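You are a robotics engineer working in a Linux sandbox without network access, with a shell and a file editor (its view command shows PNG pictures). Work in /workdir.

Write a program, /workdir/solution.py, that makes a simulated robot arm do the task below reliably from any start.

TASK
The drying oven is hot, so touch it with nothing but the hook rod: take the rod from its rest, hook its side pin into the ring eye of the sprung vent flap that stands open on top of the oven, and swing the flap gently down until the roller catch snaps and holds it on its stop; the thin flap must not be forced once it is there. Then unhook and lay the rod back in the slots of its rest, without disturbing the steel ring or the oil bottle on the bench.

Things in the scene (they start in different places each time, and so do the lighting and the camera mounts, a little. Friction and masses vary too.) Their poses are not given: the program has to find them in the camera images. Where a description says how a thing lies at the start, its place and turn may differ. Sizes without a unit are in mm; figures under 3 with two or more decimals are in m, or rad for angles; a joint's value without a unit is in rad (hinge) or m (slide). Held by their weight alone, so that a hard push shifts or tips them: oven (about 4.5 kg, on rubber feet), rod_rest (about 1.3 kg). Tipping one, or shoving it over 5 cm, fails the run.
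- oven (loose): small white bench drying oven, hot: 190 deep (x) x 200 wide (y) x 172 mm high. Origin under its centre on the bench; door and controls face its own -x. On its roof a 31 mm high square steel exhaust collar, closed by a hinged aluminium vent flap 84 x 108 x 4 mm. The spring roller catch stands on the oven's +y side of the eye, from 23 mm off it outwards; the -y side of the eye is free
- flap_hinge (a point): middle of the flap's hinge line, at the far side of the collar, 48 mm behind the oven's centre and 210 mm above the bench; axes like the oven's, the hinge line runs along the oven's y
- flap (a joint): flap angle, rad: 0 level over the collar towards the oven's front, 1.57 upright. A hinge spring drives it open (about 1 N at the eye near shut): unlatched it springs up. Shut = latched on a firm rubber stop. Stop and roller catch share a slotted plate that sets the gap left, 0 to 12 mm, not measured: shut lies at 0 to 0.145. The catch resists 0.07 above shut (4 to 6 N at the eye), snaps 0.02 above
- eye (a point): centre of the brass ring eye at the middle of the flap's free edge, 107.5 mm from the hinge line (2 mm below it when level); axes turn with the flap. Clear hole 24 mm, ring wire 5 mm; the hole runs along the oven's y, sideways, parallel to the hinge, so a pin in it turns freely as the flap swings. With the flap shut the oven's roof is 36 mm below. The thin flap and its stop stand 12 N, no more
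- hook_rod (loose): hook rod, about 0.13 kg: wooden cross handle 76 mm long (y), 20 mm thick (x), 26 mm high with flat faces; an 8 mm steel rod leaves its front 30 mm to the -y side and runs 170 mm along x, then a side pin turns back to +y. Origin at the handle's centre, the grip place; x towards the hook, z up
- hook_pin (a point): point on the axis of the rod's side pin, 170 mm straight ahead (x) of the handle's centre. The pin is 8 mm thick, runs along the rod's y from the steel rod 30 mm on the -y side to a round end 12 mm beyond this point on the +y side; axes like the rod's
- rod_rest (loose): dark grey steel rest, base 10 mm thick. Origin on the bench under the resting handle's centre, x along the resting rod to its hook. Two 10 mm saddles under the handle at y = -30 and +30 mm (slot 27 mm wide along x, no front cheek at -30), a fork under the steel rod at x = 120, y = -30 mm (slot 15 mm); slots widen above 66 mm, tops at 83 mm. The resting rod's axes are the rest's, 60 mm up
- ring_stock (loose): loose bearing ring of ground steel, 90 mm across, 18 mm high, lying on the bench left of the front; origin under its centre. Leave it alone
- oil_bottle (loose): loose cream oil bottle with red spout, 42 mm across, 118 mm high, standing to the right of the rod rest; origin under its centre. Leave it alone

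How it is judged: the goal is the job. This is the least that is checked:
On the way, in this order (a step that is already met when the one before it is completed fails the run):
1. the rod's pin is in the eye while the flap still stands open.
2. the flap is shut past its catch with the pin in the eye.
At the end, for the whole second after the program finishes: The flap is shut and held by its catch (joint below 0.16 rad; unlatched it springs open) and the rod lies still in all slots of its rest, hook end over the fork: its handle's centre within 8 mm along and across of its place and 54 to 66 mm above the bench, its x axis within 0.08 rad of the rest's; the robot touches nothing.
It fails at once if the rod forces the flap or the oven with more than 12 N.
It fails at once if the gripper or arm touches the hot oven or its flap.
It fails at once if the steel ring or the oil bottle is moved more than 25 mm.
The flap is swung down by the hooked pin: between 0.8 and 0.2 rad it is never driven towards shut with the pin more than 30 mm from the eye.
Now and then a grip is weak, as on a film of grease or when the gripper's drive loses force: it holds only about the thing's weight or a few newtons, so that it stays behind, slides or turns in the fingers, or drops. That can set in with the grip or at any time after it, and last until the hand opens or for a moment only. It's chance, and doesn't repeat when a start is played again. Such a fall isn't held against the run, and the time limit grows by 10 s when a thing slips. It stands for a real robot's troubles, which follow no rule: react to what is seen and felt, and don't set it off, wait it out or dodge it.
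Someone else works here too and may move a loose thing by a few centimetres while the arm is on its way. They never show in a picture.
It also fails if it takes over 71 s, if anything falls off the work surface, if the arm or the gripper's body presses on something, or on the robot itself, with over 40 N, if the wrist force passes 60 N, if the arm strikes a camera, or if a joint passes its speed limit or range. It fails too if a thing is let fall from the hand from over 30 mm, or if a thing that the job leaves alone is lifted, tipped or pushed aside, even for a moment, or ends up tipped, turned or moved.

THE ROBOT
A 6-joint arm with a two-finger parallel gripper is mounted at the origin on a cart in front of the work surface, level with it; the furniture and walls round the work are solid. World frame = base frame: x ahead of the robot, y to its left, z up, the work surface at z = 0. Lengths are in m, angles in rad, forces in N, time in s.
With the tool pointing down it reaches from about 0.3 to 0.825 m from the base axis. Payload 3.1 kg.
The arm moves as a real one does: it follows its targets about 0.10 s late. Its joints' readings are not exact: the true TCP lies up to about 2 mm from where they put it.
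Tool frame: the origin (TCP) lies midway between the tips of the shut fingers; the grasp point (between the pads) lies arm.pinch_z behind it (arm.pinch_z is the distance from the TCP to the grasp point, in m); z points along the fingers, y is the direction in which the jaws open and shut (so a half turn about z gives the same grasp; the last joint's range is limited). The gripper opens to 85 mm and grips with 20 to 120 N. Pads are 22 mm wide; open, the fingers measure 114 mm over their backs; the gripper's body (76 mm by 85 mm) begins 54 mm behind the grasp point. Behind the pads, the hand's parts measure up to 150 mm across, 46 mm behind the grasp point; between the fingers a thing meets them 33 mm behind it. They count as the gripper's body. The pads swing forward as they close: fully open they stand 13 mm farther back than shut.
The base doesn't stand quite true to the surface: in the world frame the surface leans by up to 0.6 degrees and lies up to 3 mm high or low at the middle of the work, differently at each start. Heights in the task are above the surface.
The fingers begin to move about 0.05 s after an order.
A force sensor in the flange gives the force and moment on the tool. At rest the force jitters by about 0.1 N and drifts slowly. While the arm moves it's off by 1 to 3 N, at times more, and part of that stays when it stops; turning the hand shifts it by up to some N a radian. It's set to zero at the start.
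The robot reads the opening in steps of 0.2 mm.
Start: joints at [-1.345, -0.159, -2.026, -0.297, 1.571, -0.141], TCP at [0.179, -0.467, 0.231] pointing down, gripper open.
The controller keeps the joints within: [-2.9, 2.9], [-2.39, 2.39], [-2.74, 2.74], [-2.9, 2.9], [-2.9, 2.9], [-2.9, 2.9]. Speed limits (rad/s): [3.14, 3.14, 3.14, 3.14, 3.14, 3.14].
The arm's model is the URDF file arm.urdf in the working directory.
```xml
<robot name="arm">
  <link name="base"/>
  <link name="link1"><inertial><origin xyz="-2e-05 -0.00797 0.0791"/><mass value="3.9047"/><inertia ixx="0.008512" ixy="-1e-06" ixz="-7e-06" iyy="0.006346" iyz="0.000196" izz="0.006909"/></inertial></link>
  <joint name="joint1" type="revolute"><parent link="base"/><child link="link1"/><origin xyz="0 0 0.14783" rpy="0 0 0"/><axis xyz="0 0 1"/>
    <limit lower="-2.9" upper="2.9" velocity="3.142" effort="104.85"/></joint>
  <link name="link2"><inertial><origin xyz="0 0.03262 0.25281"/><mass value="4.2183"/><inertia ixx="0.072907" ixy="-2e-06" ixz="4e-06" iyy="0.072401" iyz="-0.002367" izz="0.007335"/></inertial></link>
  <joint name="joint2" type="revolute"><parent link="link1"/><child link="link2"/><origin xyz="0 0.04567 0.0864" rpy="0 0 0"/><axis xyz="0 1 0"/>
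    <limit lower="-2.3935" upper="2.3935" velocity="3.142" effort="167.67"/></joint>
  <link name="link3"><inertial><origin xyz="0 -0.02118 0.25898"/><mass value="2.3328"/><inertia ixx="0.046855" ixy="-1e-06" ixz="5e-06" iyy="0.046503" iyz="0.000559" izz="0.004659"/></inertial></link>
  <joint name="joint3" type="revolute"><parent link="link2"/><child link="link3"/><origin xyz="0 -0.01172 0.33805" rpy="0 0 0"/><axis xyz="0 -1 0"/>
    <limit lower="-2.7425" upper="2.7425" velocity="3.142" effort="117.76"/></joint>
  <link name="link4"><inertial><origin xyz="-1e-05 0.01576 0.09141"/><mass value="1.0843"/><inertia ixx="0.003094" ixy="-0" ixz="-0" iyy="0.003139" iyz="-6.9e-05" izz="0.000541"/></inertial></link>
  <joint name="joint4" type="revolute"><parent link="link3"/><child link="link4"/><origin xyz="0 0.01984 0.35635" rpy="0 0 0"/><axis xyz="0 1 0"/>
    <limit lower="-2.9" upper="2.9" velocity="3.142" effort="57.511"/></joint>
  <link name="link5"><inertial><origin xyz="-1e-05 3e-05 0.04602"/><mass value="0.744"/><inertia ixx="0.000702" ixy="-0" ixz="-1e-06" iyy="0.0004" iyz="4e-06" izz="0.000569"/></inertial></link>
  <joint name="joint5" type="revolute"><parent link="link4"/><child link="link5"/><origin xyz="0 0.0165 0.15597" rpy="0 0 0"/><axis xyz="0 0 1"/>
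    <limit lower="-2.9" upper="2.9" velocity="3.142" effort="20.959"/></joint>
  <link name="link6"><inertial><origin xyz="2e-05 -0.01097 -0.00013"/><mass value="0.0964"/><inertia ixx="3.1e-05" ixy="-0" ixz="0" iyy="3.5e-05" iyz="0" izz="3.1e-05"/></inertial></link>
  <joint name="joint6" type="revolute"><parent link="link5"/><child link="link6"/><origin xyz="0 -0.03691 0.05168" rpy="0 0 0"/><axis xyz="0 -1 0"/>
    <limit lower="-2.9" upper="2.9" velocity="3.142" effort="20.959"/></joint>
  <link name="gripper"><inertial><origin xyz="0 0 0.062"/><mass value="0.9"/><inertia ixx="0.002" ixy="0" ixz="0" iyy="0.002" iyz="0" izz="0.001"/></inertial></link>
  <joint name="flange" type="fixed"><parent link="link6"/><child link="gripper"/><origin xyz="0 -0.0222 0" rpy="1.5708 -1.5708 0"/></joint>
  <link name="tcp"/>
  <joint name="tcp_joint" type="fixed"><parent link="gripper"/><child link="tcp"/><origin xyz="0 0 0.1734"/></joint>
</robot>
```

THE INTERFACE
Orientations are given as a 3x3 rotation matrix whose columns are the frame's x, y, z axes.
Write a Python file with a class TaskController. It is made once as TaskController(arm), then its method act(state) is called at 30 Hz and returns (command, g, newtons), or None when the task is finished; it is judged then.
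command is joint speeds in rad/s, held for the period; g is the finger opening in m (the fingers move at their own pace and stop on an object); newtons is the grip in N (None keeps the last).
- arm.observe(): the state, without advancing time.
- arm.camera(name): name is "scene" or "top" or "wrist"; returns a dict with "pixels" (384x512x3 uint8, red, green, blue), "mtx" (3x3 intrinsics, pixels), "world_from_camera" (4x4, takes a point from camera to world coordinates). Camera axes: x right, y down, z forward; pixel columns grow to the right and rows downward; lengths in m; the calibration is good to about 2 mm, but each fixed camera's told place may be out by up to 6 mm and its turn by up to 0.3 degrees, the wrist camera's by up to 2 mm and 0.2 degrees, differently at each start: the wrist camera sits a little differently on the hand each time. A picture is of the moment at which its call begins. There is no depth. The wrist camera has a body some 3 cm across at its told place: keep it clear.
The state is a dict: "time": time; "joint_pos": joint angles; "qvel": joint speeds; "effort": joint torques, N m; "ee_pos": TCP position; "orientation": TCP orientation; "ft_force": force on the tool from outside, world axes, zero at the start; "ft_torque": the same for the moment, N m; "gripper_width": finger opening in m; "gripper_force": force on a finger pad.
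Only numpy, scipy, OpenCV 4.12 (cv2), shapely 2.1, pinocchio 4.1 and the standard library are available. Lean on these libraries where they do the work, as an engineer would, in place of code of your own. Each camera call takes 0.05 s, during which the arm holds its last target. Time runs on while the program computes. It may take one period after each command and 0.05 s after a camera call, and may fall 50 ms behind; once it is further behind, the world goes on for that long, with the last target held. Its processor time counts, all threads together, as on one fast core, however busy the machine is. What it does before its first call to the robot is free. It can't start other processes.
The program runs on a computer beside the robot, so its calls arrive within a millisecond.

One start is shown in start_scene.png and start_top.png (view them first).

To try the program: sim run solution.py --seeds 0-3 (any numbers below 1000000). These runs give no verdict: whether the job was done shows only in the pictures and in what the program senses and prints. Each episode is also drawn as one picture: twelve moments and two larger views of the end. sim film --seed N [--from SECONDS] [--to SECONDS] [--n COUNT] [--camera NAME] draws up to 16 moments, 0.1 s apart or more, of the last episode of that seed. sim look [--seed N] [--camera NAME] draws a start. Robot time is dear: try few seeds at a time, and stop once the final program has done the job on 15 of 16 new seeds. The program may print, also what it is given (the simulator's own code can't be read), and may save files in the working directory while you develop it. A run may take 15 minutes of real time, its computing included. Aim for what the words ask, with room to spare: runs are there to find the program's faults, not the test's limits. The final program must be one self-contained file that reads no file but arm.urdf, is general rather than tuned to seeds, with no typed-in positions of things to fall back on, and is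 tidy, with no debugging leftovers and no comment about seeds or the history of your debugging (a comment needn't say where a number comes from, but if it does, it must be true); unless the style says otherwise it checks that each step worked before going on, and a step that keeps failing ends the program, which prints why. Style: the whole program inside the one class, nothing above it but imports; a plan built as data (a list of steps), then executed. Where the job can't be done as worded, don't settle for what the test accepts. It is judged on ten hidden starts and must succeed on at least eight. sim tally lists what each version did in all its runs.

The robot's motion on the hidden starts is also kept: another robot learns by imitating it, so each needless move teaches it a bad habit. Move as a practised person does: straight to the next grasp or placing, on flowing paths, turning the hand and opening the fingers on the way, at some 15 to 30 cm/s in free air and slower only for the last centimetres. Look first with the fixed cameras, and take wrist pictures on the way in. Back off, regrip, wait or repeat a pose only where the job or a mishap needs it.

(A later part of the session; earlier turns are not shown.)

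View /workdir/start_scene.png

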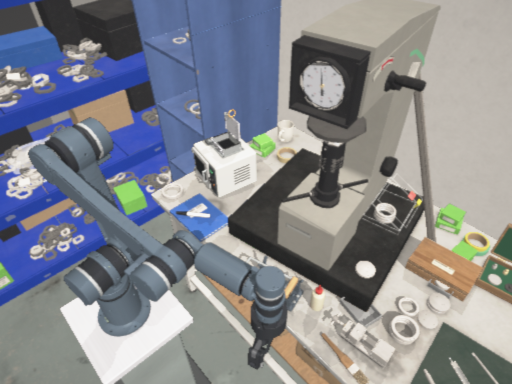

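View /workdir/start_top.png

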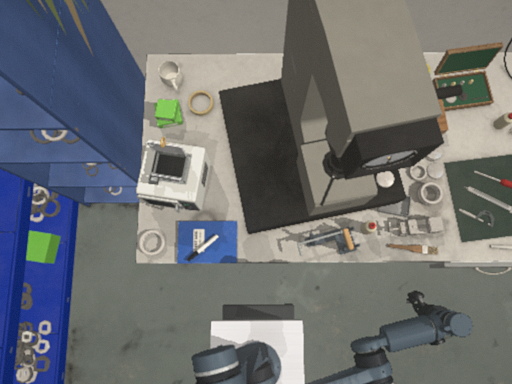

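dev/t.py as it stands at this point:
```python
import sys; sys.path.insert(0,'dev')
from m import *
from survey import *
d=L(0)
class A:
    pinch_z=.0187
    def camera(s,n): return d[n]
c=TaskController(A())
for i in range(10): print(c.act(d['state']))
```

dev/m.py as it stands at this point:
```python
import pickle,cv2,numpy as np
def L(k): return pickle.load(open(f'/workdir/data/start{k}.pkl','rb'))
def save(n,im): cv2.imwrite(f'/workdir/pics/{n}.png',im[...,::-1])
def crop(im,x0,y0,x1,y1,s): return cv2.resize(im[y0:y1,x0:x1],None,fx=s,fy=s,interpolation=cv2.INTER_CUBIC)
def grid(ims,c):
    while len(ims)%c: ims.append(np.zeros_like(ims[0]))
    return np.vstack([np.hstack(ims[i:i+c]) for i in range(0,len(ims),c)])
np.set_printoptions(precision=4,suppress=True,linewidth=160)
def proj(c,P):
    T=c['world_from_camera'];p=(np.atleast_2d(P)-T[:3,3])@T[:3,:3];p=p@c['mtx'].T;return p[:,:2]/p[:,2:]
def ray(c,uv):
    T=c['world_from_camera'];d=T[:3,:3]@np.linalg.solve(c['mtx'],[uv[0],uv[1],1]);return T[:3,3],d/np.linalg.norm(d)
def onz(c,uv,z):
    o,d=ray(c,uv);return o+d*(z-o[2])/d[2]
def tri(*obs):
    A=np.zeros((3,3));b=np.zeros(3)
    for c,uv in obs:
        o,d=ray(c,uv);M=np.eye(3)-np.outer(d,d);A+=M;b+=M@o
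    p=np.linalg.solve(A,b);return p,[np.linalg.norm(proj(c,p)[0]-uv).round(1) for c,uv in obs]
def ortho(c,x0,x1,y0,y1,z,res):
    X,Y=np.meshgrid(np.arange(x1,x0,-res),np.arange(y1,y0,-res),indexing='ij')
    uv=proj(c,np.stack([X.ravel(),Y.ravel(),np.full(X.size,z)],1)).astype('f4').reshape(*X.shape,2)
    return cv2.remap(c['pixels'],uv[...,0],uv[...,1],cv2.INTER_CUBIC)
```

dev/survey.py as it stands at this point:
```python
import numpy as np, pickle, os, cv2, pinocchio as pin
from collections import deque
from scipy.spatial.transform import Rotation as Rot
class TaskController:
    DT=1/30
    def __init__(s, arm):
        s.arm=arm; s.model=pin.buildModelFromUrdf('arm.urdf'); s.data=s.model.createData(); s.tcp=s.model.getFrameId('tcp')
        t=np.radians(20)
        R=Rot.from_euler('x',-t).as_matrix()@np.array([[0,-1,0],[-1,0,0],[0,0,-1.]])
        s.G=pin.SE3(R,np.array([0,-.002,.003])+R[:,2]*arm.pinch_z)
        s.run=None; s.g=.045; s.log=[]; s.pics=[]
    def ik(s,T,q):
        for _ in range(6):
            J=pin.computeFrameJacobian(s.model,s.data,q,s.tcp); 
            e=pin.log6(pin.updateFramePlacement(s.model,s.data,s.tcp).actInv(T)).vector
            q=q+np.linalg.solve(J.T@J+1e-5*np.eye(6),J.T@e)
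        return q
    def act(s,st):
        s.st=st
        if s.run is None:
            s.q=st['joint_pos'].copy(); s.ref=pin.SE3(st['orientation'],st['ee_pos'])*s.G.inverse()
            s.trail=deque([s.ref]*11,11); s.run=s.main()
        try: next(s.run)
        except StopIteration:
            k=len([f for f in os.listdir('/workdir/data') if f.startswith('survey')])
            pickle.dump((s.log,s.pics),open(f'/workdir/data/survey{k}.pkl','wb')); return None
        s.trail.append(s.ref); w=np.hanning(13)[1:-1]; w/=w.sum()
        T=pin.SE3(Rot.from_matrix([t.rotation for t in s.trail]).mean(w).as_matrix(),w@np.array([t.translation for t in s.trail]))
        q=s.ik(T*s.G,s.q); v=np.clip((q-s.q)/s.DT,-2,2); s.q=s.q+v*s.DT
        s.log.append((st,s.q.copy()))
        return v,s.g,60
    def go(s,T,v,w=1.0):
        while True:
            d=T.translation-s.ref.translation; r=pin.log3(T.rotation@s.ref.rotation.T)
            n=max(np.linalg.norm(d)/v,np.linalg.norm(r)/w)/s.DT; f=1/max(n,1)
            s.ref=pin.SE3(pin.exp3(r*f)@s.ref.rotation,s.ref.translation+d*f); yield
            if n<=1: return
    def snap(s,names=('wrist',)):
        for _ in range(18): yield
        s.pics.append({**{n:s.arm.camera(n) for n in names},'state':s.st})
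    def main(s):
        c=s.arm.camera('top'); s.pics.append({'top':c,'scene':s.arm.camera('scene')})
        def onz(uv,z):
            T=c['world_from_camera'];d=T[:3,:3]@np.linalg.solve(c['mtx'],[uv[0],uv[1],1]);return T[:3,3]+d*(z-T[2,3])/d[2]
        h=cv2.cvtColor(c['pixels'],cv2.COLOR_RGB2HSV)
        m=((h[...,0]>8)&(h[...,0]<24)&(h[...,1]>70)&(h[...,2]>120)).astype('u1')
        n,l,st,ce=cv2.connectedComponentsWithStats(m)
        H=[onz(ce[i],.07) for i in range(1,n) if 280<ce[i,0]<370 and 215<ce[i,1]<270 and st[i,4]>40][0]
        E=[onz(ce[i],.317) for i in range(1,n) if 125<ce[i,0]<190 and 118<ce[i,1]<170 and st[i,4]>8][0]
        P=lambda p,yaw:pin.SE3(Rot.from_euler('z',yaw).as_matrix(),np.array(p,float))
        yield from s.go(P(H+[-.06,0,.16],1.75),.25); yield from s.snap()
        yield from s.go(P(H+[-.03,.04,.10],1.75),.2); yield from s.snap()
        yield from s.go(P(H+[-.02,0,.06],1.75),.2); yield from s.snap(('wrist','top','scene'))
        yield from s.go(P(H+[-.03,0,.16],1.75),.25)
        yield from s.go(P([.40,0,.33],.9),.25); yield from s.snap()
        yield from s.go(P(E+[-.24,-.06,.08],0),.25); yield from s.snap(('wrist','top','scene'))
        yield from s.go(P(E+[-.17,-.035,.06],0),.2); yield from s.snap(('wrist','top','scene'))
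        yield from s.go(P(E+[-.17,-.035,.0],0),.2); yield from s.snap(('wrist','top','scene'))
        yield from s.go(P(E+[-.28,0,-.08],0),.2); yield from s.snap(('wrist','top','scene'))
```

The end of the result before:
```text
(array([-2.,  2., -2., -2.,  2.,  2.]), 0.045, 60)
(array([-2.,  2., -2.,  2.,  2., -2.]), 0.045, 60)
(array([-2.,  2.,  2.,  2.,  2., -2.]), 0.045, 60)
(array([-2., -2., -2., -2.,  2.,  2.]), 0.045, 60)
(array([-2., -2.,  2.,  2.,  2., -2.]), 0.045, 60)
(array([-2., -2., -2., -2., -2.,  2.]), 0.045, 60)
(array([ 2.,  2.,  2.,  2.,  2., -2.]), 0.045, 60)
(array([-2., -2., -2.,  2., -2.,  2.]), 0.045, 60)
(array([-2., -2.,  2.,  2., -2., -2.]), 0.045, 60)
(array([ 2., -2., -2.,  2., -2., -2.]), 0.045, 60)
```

```bash
cd /workdir; sed -i 's/J=pin.computeFrameJacobian(s.model,s.data,q,s.tcp); /J=pin.computeFrameJacobian(s.model,s.data,q,s.tcp); pin.forwardKinematics(s.model,s.data,q)/' dev/survey.py
cat >> dev/t.py <<'E'
q=d['state']['joint_pos'];pin.framesForwardKinematics(c.model,c.data,q);print(c.data.oMf[c.tcp],d['state']['ee_pos'],d['state']['orientation'])
E
python3 dev/t.py
```

```text
(array([ 0.0028, -0.0058, -0.0065, -0.0028,  0.002 , -0.008 ]), 0.045, 60)
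(array([ 0.0134, -0.0276, -0.0308, -0.0129,  0.0102, -0.0375]), 0.045, 60)
(array([ 0.0346, -0.0711, -0.0792, -0.033 ,  0.0264, -0.0965]), 0.045, 60)
(array([ 0.0666, -0.1361, -0.1513, -0.0628,  0.0507, -0.1848]), 0.045, 60)
(array([ 0.1069, -0.2165, -0.2395, -0.0986,  0.0813, -0.2942]), 0.045, 60)
(array([ 0.1508, -0.3019, -0.3317, -0.1348,  0.1146, -0.4106]), 0.045, 60)
(array([ 0.1929, -0.3801, -0.414 , -0.1655,  0.1465, -0.5177]), 0.045, 60)
(array([ 0.2284, -0.4413, -0.4754, -0.1861,  0.173 , -0.6018]), 0.045, 60)
(array([ 0.2541, -0.4798, -0.5107, -0.1951,  0.1916, -0.6553]), 0.045, 60)
(array([ 0.2696, -0.4962, -0.5215, -0.194 ,  0.2021, -0.6788]), 0.045, 60)
  R =
   0.359464   -0.933158  0.00126142
  -0.933129   -0.359441  0.00852386
-0.00750071 -0.00424109   -0.999963
  p =   0.18004 -0.464571  0.229549
 [ 0.18   -0.4646  0.2295] [[ 0.3595 -0.9332  0.0013]
 [-0.9331 -0.3594  0.0085]
 [-0.0075 -0.0042 -1.    ]]
```

```bash
cd /workdir; cat > dev/t.py <<'E'
import sys; sys.path.insert(0,'dev')
from m import *
from survey import *
d=L(0)
class A:
    pinch_z=.0187
    def camera(s,n): return d[n]
c=TaskController(A());V=[]
while (r:=c.act(d['state'])) is not None: V.append(r[0])
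print(abs(np.array(V)).max(0)); print(np.array([q for _,q in c.log])[::20])
E
python3 dev/t.py; rm data/survey*
```

```text
[0.881  0.9877 1.0586 1.2879 0.6368 1.762 ]
[[-1.344  -0.1587 -2.0267 -0.2892  1.574  -0.1413]
 [-1.1891 -0.4148 -2.2864 -0.3792  1.6852 -0.4961]
 [-0.9246 -0.615  -2.4855 -0.4663  1.8233 -0.8654]
 [-0.8201 -0.6261 -2.5235 -0.5211  1.8626 -0.9707]
 [-0.6767 -0.4142 -2.6423 -0.8915  1.832  -0.825 ]
 [-0.7155 -0.2547 -2.6296 -1.028   1.8408 -0.8641]
 [-0.7422 -0.1457 -2.6103 -1.1104  1.8467 -0.8912]
 [-0.654  -0.5983 -2.5046 -0.6136  1.7845 -0.6389]
 [-0.1144 -0.6989 -2.3463 -0.384   1.4027  0.485 ]
 [-0.0385 -0.6639 -2.2893 -0.3302  1.3538  0.6508]
 [ 0.3118 -0.2532 -1.7314  0.1332  1.224   1.6897]
 [ 0.3733 -0.1045 -1.5124  0.2949  1.2467  1.9657]
 [ 0.3695  0.106  -1.3589  0.2366  1.2462  1.9617]
 [ 0.3695  0.1009 -1.4582  0.1424  1.2462  1.9617]
 [ 0.3699  0.1023 -1.5324  0.0669  1.2462  1.9621]
 [ 0.4797 -0.0506 -1.8509 -0.063   1.2625  2.0764]]
```

```bash
cd /workdir; cat > dev/t2.py <<'E'
import sys; sys.path.insert(0,'dev')
from m import *
from survey import *
class A: pinch_z=.0187
c=TaskController(A())
for tilt in (0,10,15,20):
  t=np.radians(tilt);R=Rot.from_euler('x',-t).as_matrix()@np.array([[0,-1,0],[-1,0,0],[0,0,-1.]])
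  G=pin.SE3(R,np.array([0,-.002,.003])+R[:,2]*.0187)
  for x,y in ((.39,-.13),(.405,-.16),(.415,-.2),(.41,-.3)):
    o=[]
    for z in (.06,.1,.14,.18,.25):
      q=np.array([-.7,-.2,-2.5,-1,1.8,-.8])
      for _ in range(5):q=c.ik(pin.SE3(Rot.from_euler('z',1.75).as_matrix(),np.array([x,y,z]))*G,q)
      o.append(q[2])
    print(tilt,x,y,np.array(o))
E
python3 dev/t2.py
```

```text
0 0.39 -0.13 [-2.5485 -2.5123 -2.4565 -2.3848 -2.2297]
0 0.405 -0.16 [-2.475  -2.4421 -2.3907 -2.3237 -2.176 ]
0 0.415 -0.2 [-2.3979 -2.3677 -2.3201 -2.2572 -2.1164]
0 0.41 -0.3 [-2.2498 -2.2234 -2.1812 -2.1245 -1.9944]
10 0.39 -0.13 [-2.6536 -2.6312 -2.5841 -2.5171 -2.3661]
10 0.405 -0.16 [-2.5767 -2.5563 -2.5135 -2.452  -2.31  ]
10 0.415 -0.2 [-2.495  -2.4759 -2.4365 -2.3795 -2.2454]
10 0.41 -0.3 [-2.334  -2.3158 -2.2803 -2.2289 -2.1059]
15 0.39 -0.13 [-2.6957 -2.6836 -2.6433 -2.5803 -2.4324]
15 0.405 -0.16 [-2.6179 -2.6064 -2.5701 -2.5127 -2.3747]
15 0.415 -0.2 [-2.535  -2.5234 -2.4898 -2.4369 -2.3073]
15 0.41 -0.3 [-2.3697 -2.3567 -2.3255 -2.2775 -2.1591]
20 0.39 -0.13 [-2.7284 -2.7295 -2.6985 -2.6411 -2.4975]
20 0.405 -0.16 [-2.651  -2.6504 -2.6224 -2.5707 -2.438 ]
20 0.415 -0.2 [-2.5681 -2.5655 -2.5391 -2.4914 -2.3676]
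20 0.41 -0.3 [-2.4006 -2.3936 -2.3675 -2.3237 -2.2105]
```

```bash
cd /workdir; sed -i 's/np.radians(20)/np.radians(15)/; s/H+\[-.06,0,.16\]/H+[-.04,-.03,.16]/; s/H+\[-.03,.04,.10\]/H+[-.02,0,.10]/; s/H+\[-.02,0,.06\]/H+[-.01,0,.06]/' dev/survey.py; rm pics/a.png pics/b.png
sim run dev/survey.py --seeds 0-0; cd dev; python3 -c "
from m import *
log,p=pickle.load(open('../data/survey0.pkl','rb'))
save('a',grid([x['wrist']['pixels'] for x in p[1:]],3))
save('b',grid([x[n]['pixels'] for n in ('top','scene') for x in p[5:]],4))
for i in range(0,len(log),8):
  st,q=log[i];print('%.2f'%st['time'],q.round(2),((st['joint_pos']-q)*1e3).round(1),st['ft_force'].round(2),st['ft_torque'].round(3))
"
```

View /workdir/pics/a.png

View /workdir/pics/b.png

```text
seed 0: ran (12.8 s)
  peaks (forces smoothed over 0.04 s; joint_speed as a share of its limit): {'wrist_N': 3.4, 'joint_speed': 0.54}
seed 0 drawn, picture: /workdir/pics/film_18_0.png
1 run
0.00 [-1.34 -0.16 -2.03 -0.29  1.57 -0.14] [-0.1  0.2  0.2  0.1 -0.1  0.3] [0. 0. 0.] [-0. -0.  0.]
0.37 [-1.3  -0.21 -2.09 -0.31  1.59 -0.23] [-37.4  37.2  49.3  13.1 -25.9  61.9] [-11.1   -2.99   1.17] [-0.295  0.87  -0.012]
0.63 [-1.21 -0.31 -2.19 -0.35  1.64 -0.4 ] [-48.3  41.2  52.   15.  -28.8  77.1] [-2.65  0.99 -1.12] [0.027 0.097 0.008]
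0.90 [-1.12 -0.39 -2.27 -0.39  1.68 -0.56] [-52.8  30.9  42.6  13.8 -29.1  72.3] [-4.42 -1.02 -0.96] [0.017 0.202 0.016]
1.17 [-1.01 -0.44 -2.33 -0.43  1.72 -0.71] [-57.2  17.9  33.5  16.4 -28.6  67.8] [-5.05 -1.28 -1.66] [-0.019  0.295  0.026]
1.43 [-0.89 -0.46 -2.38 -0.48  1.76 -0.85] [-60.6   2.2  24.4  21.9 -27.5  64.6] [-6.31 -3.54 -1.53] [-0.073  0.381  0.039]
1.70 [-0.8  -0.45 -2.39 -0.52  1.79 -0.96] [-33.1 -11.4  12.1  13.4 -18.6  33.8] [-7.67 -3.91 -1.68] [-0.146  0.442  0.037]
1.97 [-0.8  -0.45 -2.39 -0.52  1.79 -0.96] [ 0.4 -4.1  3.4 -5.1 -6.8  0.8] [-6.97 -4.15 -1.82] [-0.157  0.428  0.037]
2.28 [-0.79 -0.45 -2.4  -0.53  1.79 -0.96] [-3.6 -4.9  6.6  3.6 -3.5 -3.9] [-7.83 -3.92 -1.78] [-0.157  0.448  0.048]
2.55 [-0.74 -0.36 -2.48 -0.7   1.78 -0.9 ] [-41.4 -48.1  39.3  83.8   5.  -33.2] [-7.62 -4.59 -1.03] [-0.181  0.418  0.04 ]
2.82 [-0.71 -0.3  -2.51 -0.81  1.77 -0.87] [ -9.7 -11.6   5.7  13.9   1.4  -9.7] [-7.13 -4.04 -2.31] [-0.168  0.446  0.044]
3.08 [-0.71 -0.3  -2.51 -0.81  1.77 -0.87] [-1.8 -0.2  0.6 -7.7 -2.  -1.2] [-7.12 -4.14 -1.84] [-0.173  0.43   0.038]
3.40 [-0.7  -0.24 -2.52 -0.88  1.77 -0.86] [ -5.6 -48.1  10.9  49.3  -2.   -5. ] [-8.11 -4.31 -0.45] [-0.16   0.442  0.043]
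3.67 [-0.69 -0.13 -2.54 -1.01  1.77 -0.85] [ -3.4 -26.8   2.7  24.6  -2.5  -2.7] [-7.64 -4.07 -2.53] [-0.163  0.44   0.052]
3.93 [-0.69 -0.13 -2.54 -1.01  1.77 -0.85] [-0.9 -0.3  0.4 -7.7 -3.  -0.1] [-7.87 -4.08 -2.07] [-0.163  0.445  0.052]
4.35 [-0.69 -0.18 -2.53 -0.95  1.77 -0.86] [  2.7  50.1  -7.2 -65.5  -3.8   3.8] [-7.55 -4.79 -2.46] [-0.197  0.448  0.042]
4.62 [-0.71 -0.4  -2.46 -0.65  1.77 -0.87] [  10.8  101.9  -46.4 -148.6   -7.    13.4] [-7.64 -4.57 -2.26] [-0.179  0.442  0.049]
4.88 [-0.64 -0.55 -2.43 -0.51  1.74 -0.67] [ -62.9   65.5   -7.2  -50.3   22.3 -141.2] [-9.31 -9.25 -0.98] [-0.487  0.591 -0.046]
5.15 [-0.46 -0.65 -2.42 -0.45  1.63 -0.24] [ -95.8   41.5  -20.5  -46.6   46.2 -199. ] [-9.16 -3.52 -3.15] [-0.07   0.425  0.021]
5.42 [-0.26 -0.68 -2.34 -0.35  1.51  0.22] [-103.6    6.5  -50.3  -62.9   51.6 -205.6] [-5.97 -0.89 -3.43] [0.004 0.376 0.   ]
5.68 [-0.11 -0.66 -2.25 -0.25  1.43  0.54] [ -44.4  -12.9  -39.2  -45.    28.3 -101.5] [-3.14  0.18 -0.25] [ 0.078  0.309 -0.006]
5.95 [-0.1  -0.66 -2.25 -0.25  1.43  0.55] [ -0.8  -1.9  -6.9 -11.3   1.6  -1.2] [-2.81 -0.73 -2.01] [0.102 0.281 0.003]
6.27 [-0.08 -0.64 -2.23 -0.24  1.42  0.6 ] [-21.1 -12.  -15.6 -17.7   7.8 -44.9] [-3.78 -0.95 -2.55] [ 0.1    0.307 -0.007]
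6.53 [ 0.07 -0.53 -2.09 -0.13  1.35  0.99] [ -83.8  -61.   -78.   -63.1   29.  -191.3] [-4.04 -1.75 -1.72] [ 0.122  0.243 -0.013]
6.80 [ 0.21 -0.37 -1.88  0.02  1.31  1.41] [ -67.5  -71.4  -96.6  -78.1   10.5 -183. ] [-1.38 -0.77 -2.22] [ 0.176  0.157 -0.004]
7.07 [ 0.31 -0.2  -1.65  0.18  1.31  1.78] [ -52.4  -76.1 -109.1  -82.7   -6.9 -166. ] [ 0.36 -0.85 -1.22] [0.187 0.053 0.006]
7.33 [ 0.34 -0.13 -1.55  0.25  1.32  1.92] [ -7.1  -9.6 -16.8 -20.1  -7.9 -24.2] [ 2.7  -1.2  -1.83] [ 0.19  -0.058  0.013]
7.60 [ 0.34 -0.13 -1.55  0.25  1.32  1.92] [-2.5  0.4 -0.3 -8.  -4.3 -0. ] [ 2.61 -1.43 -1.88] [ 0.158 -0.065  0.017]
8.02 [ 0.34 -0.08 -1.51  0.23  1.32  1.92] [ -0.1 -43.2 -25.4  12.5  -3.4  -0. ] [ 0.79 -2.3  -1.43] [ 0.128  0.036 -0.005]
8.28 [ 0.34  0.06 -1.42  0.19  1.32  1.92] [  0.8 -55.1 -41.9  10.8  -3.1  -0.2] [ 2.58 -0.98 -1.95] [ 0.17  -0.058  0.008]
8.55 [ 0.34  0.08 -1.4   0.18  1.32  1.92] [ 0.2 -0.9 -1.8 -4.2 -3.1 -0.2] [ 2.19 -1.04 -2.04] [ 0.181 -0.068  0.021]
8.97 [ 0.34  0.08 -1.4   0.18  1.32  1.92] [ 0.2 -0.2  1.8 -6.1 -3.1 -0.2] [ 1.65 -1.47 -1.61] [ 0.165 -0.038  0.008]
9.23 [ 0.34  0.07 -1.5   0.09  1.32  1.92] [ 0.4  4.5 67.7 49.1 -3.1  0.5] [ 2.01 -0.77 -1.51] [ 0.16  -0.044  0.01 ]
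9.50 [ 0.34  0.08 -1.57  0.02  1.32  1.92] [ 0.4  2.  20.5  9.5 -3.1  0.5] [ 2.07 -1.06 -2.27] [ 0.184 -0.06   0.015]
9.77 [ 0.34  0.08 -1.57  0.02  1.32  1.92] [ 0.5  1.7  2.6 -7.8 -3.1  0.5] [ 1.76 -1.38 -1.04] [ 0.147 -0.044  0.012]
10.18 [ 0.35  0.06 -1.6   0.    1.33  1.93] [-8.8 15.9 27.5  3.6 -3.9 -8. ] [ 2.76 -0.77 -1.35] [ 0.168 -0.082  0.025]
10.45 [ 0.4  -0.01 -1.75 -0.06  1.33  1.98] [-35.3  35.4  69.9  22.2  -5.3 -23.3] [ 2.31 -0.15 -2.11] [ 0.178 -0.066  0.017]
10.72 [ 0.45 -0.08 -1.89 -0.13  1.34  2.03] [-32.8  29.7  63.4  20.1  -5.9 -26.2] [ 2.57 -1.81  0.45] [ 0.155 -0.058  0.013]
10.98 [ 0.48 -0.11 -1.96 -0.16  1.34  2.06] [-10.8   6.2  14.   -0.3  -3.6  -7.6] [ 2.17 -1.22 -2.21] [ 0.19  -0.003  0.   ]
11.25 [ 0.48 -0.11 -1.96 -0.16  1.34  2.06] [-2.6 -0.1  0.6 -7.9 -3.1 -0.2] [ 2.23 -1.55 -1.92] [ 0.157 -0.043  0.016]
```

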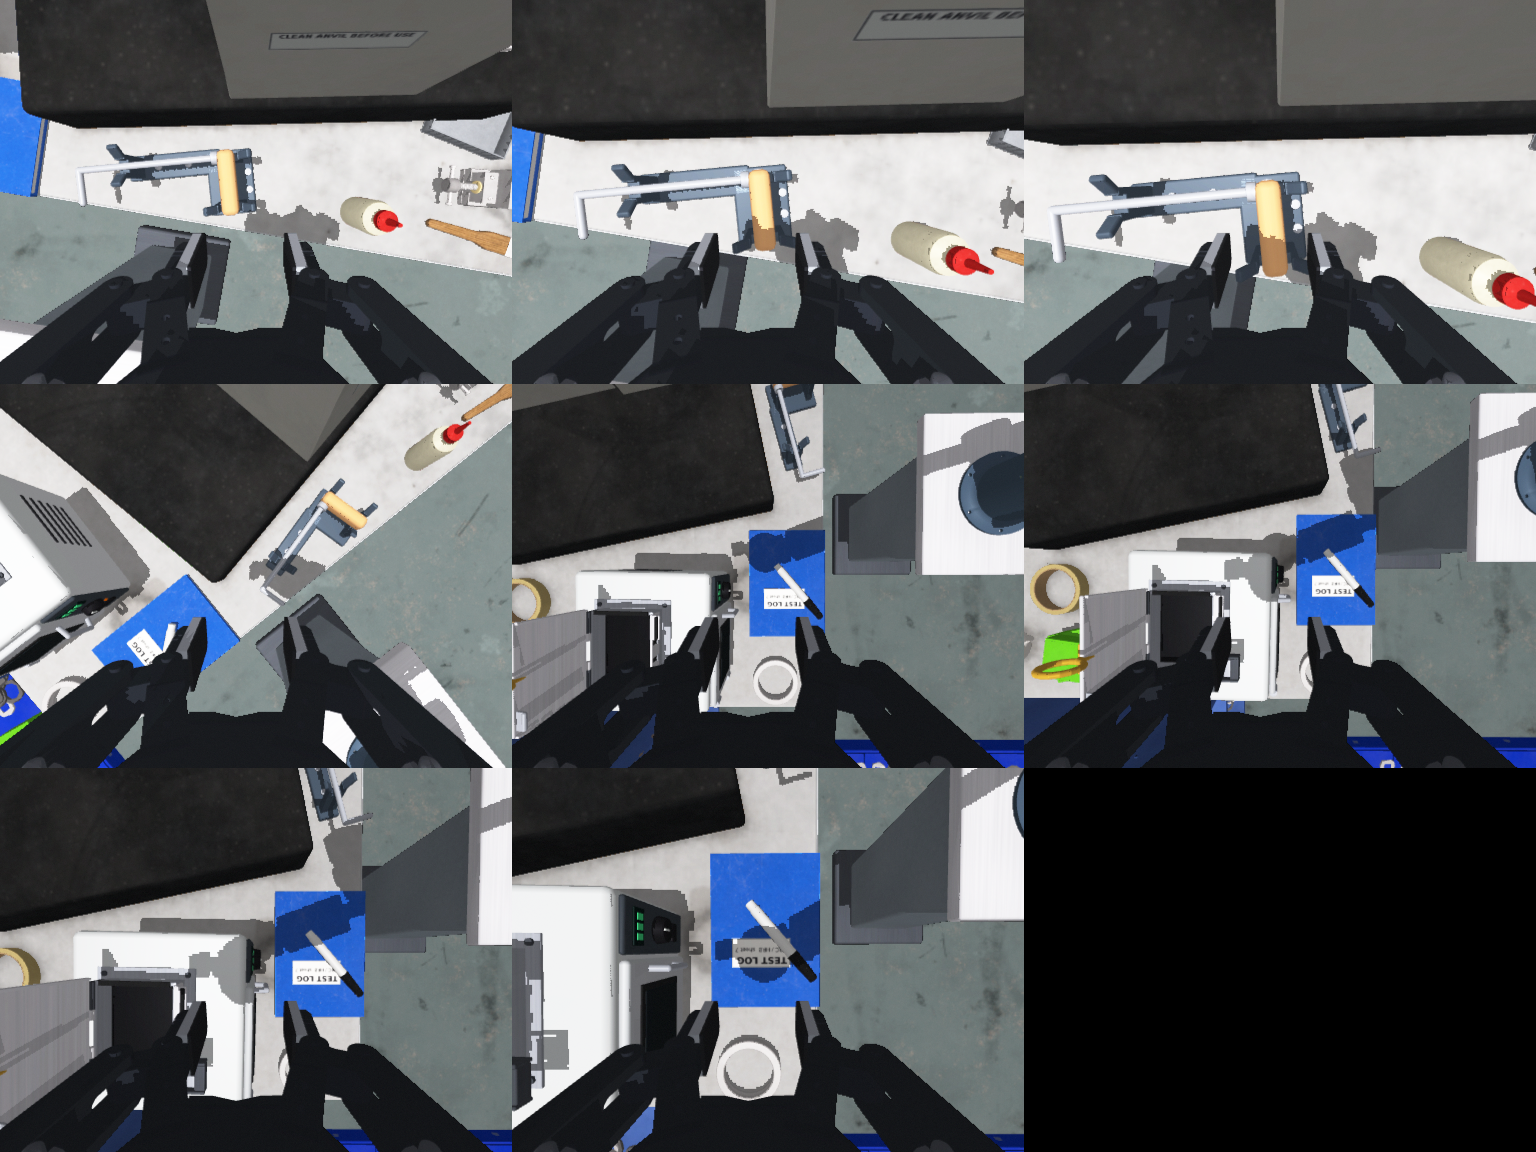

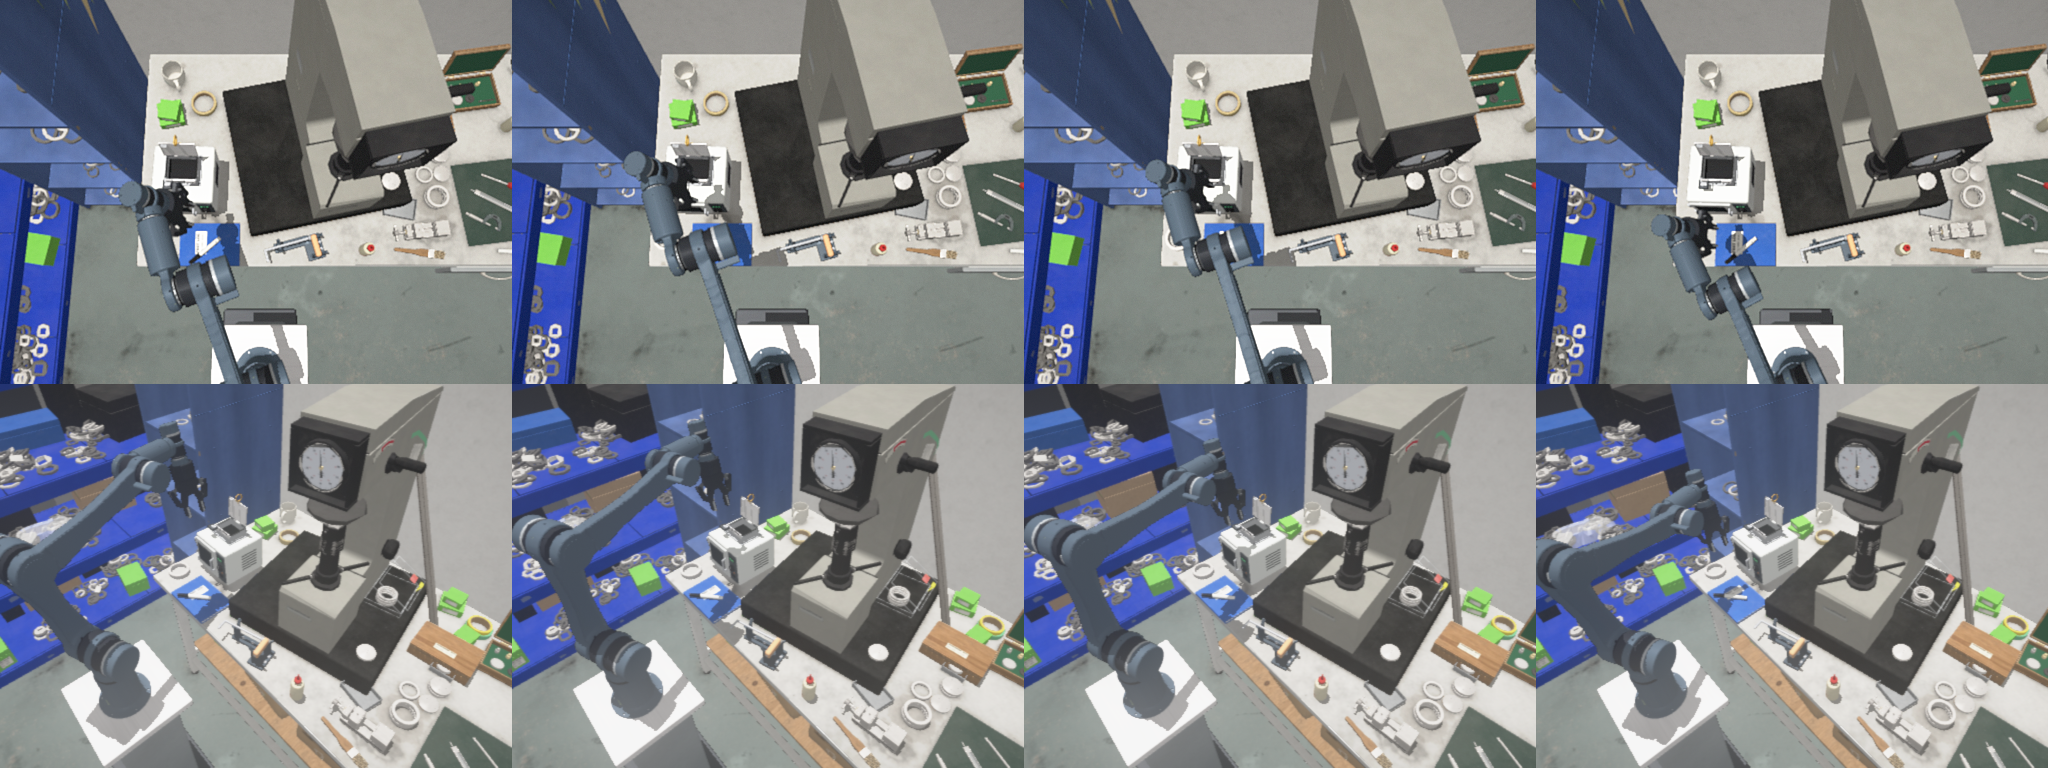

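```bash
cd /workdir/dev; python3 -c "
from m import *
log,p=pickle.load(open('../data/survey0.pkl','rb'))
save('a',np.vstack([crop(p[3]['wrist']['pixels'],10,150,330,300,5),crop(p[4]['wrist']['pixels'],150,80,470,230,5)]))
save('b',np.hstack([crop(p[6]['wrist']['pixels'],0,150,280,340,4)]))
save('c',np.hstack([crop(p[0]['top']['pixels'],0,40,200,260,4),crop(p[0]['scene']['pixels'],100,0,300,220,4)]))
"
```

View /workdir/pics/a.png

View /workdir/pics/b.png

View /workdir/pics/c.png

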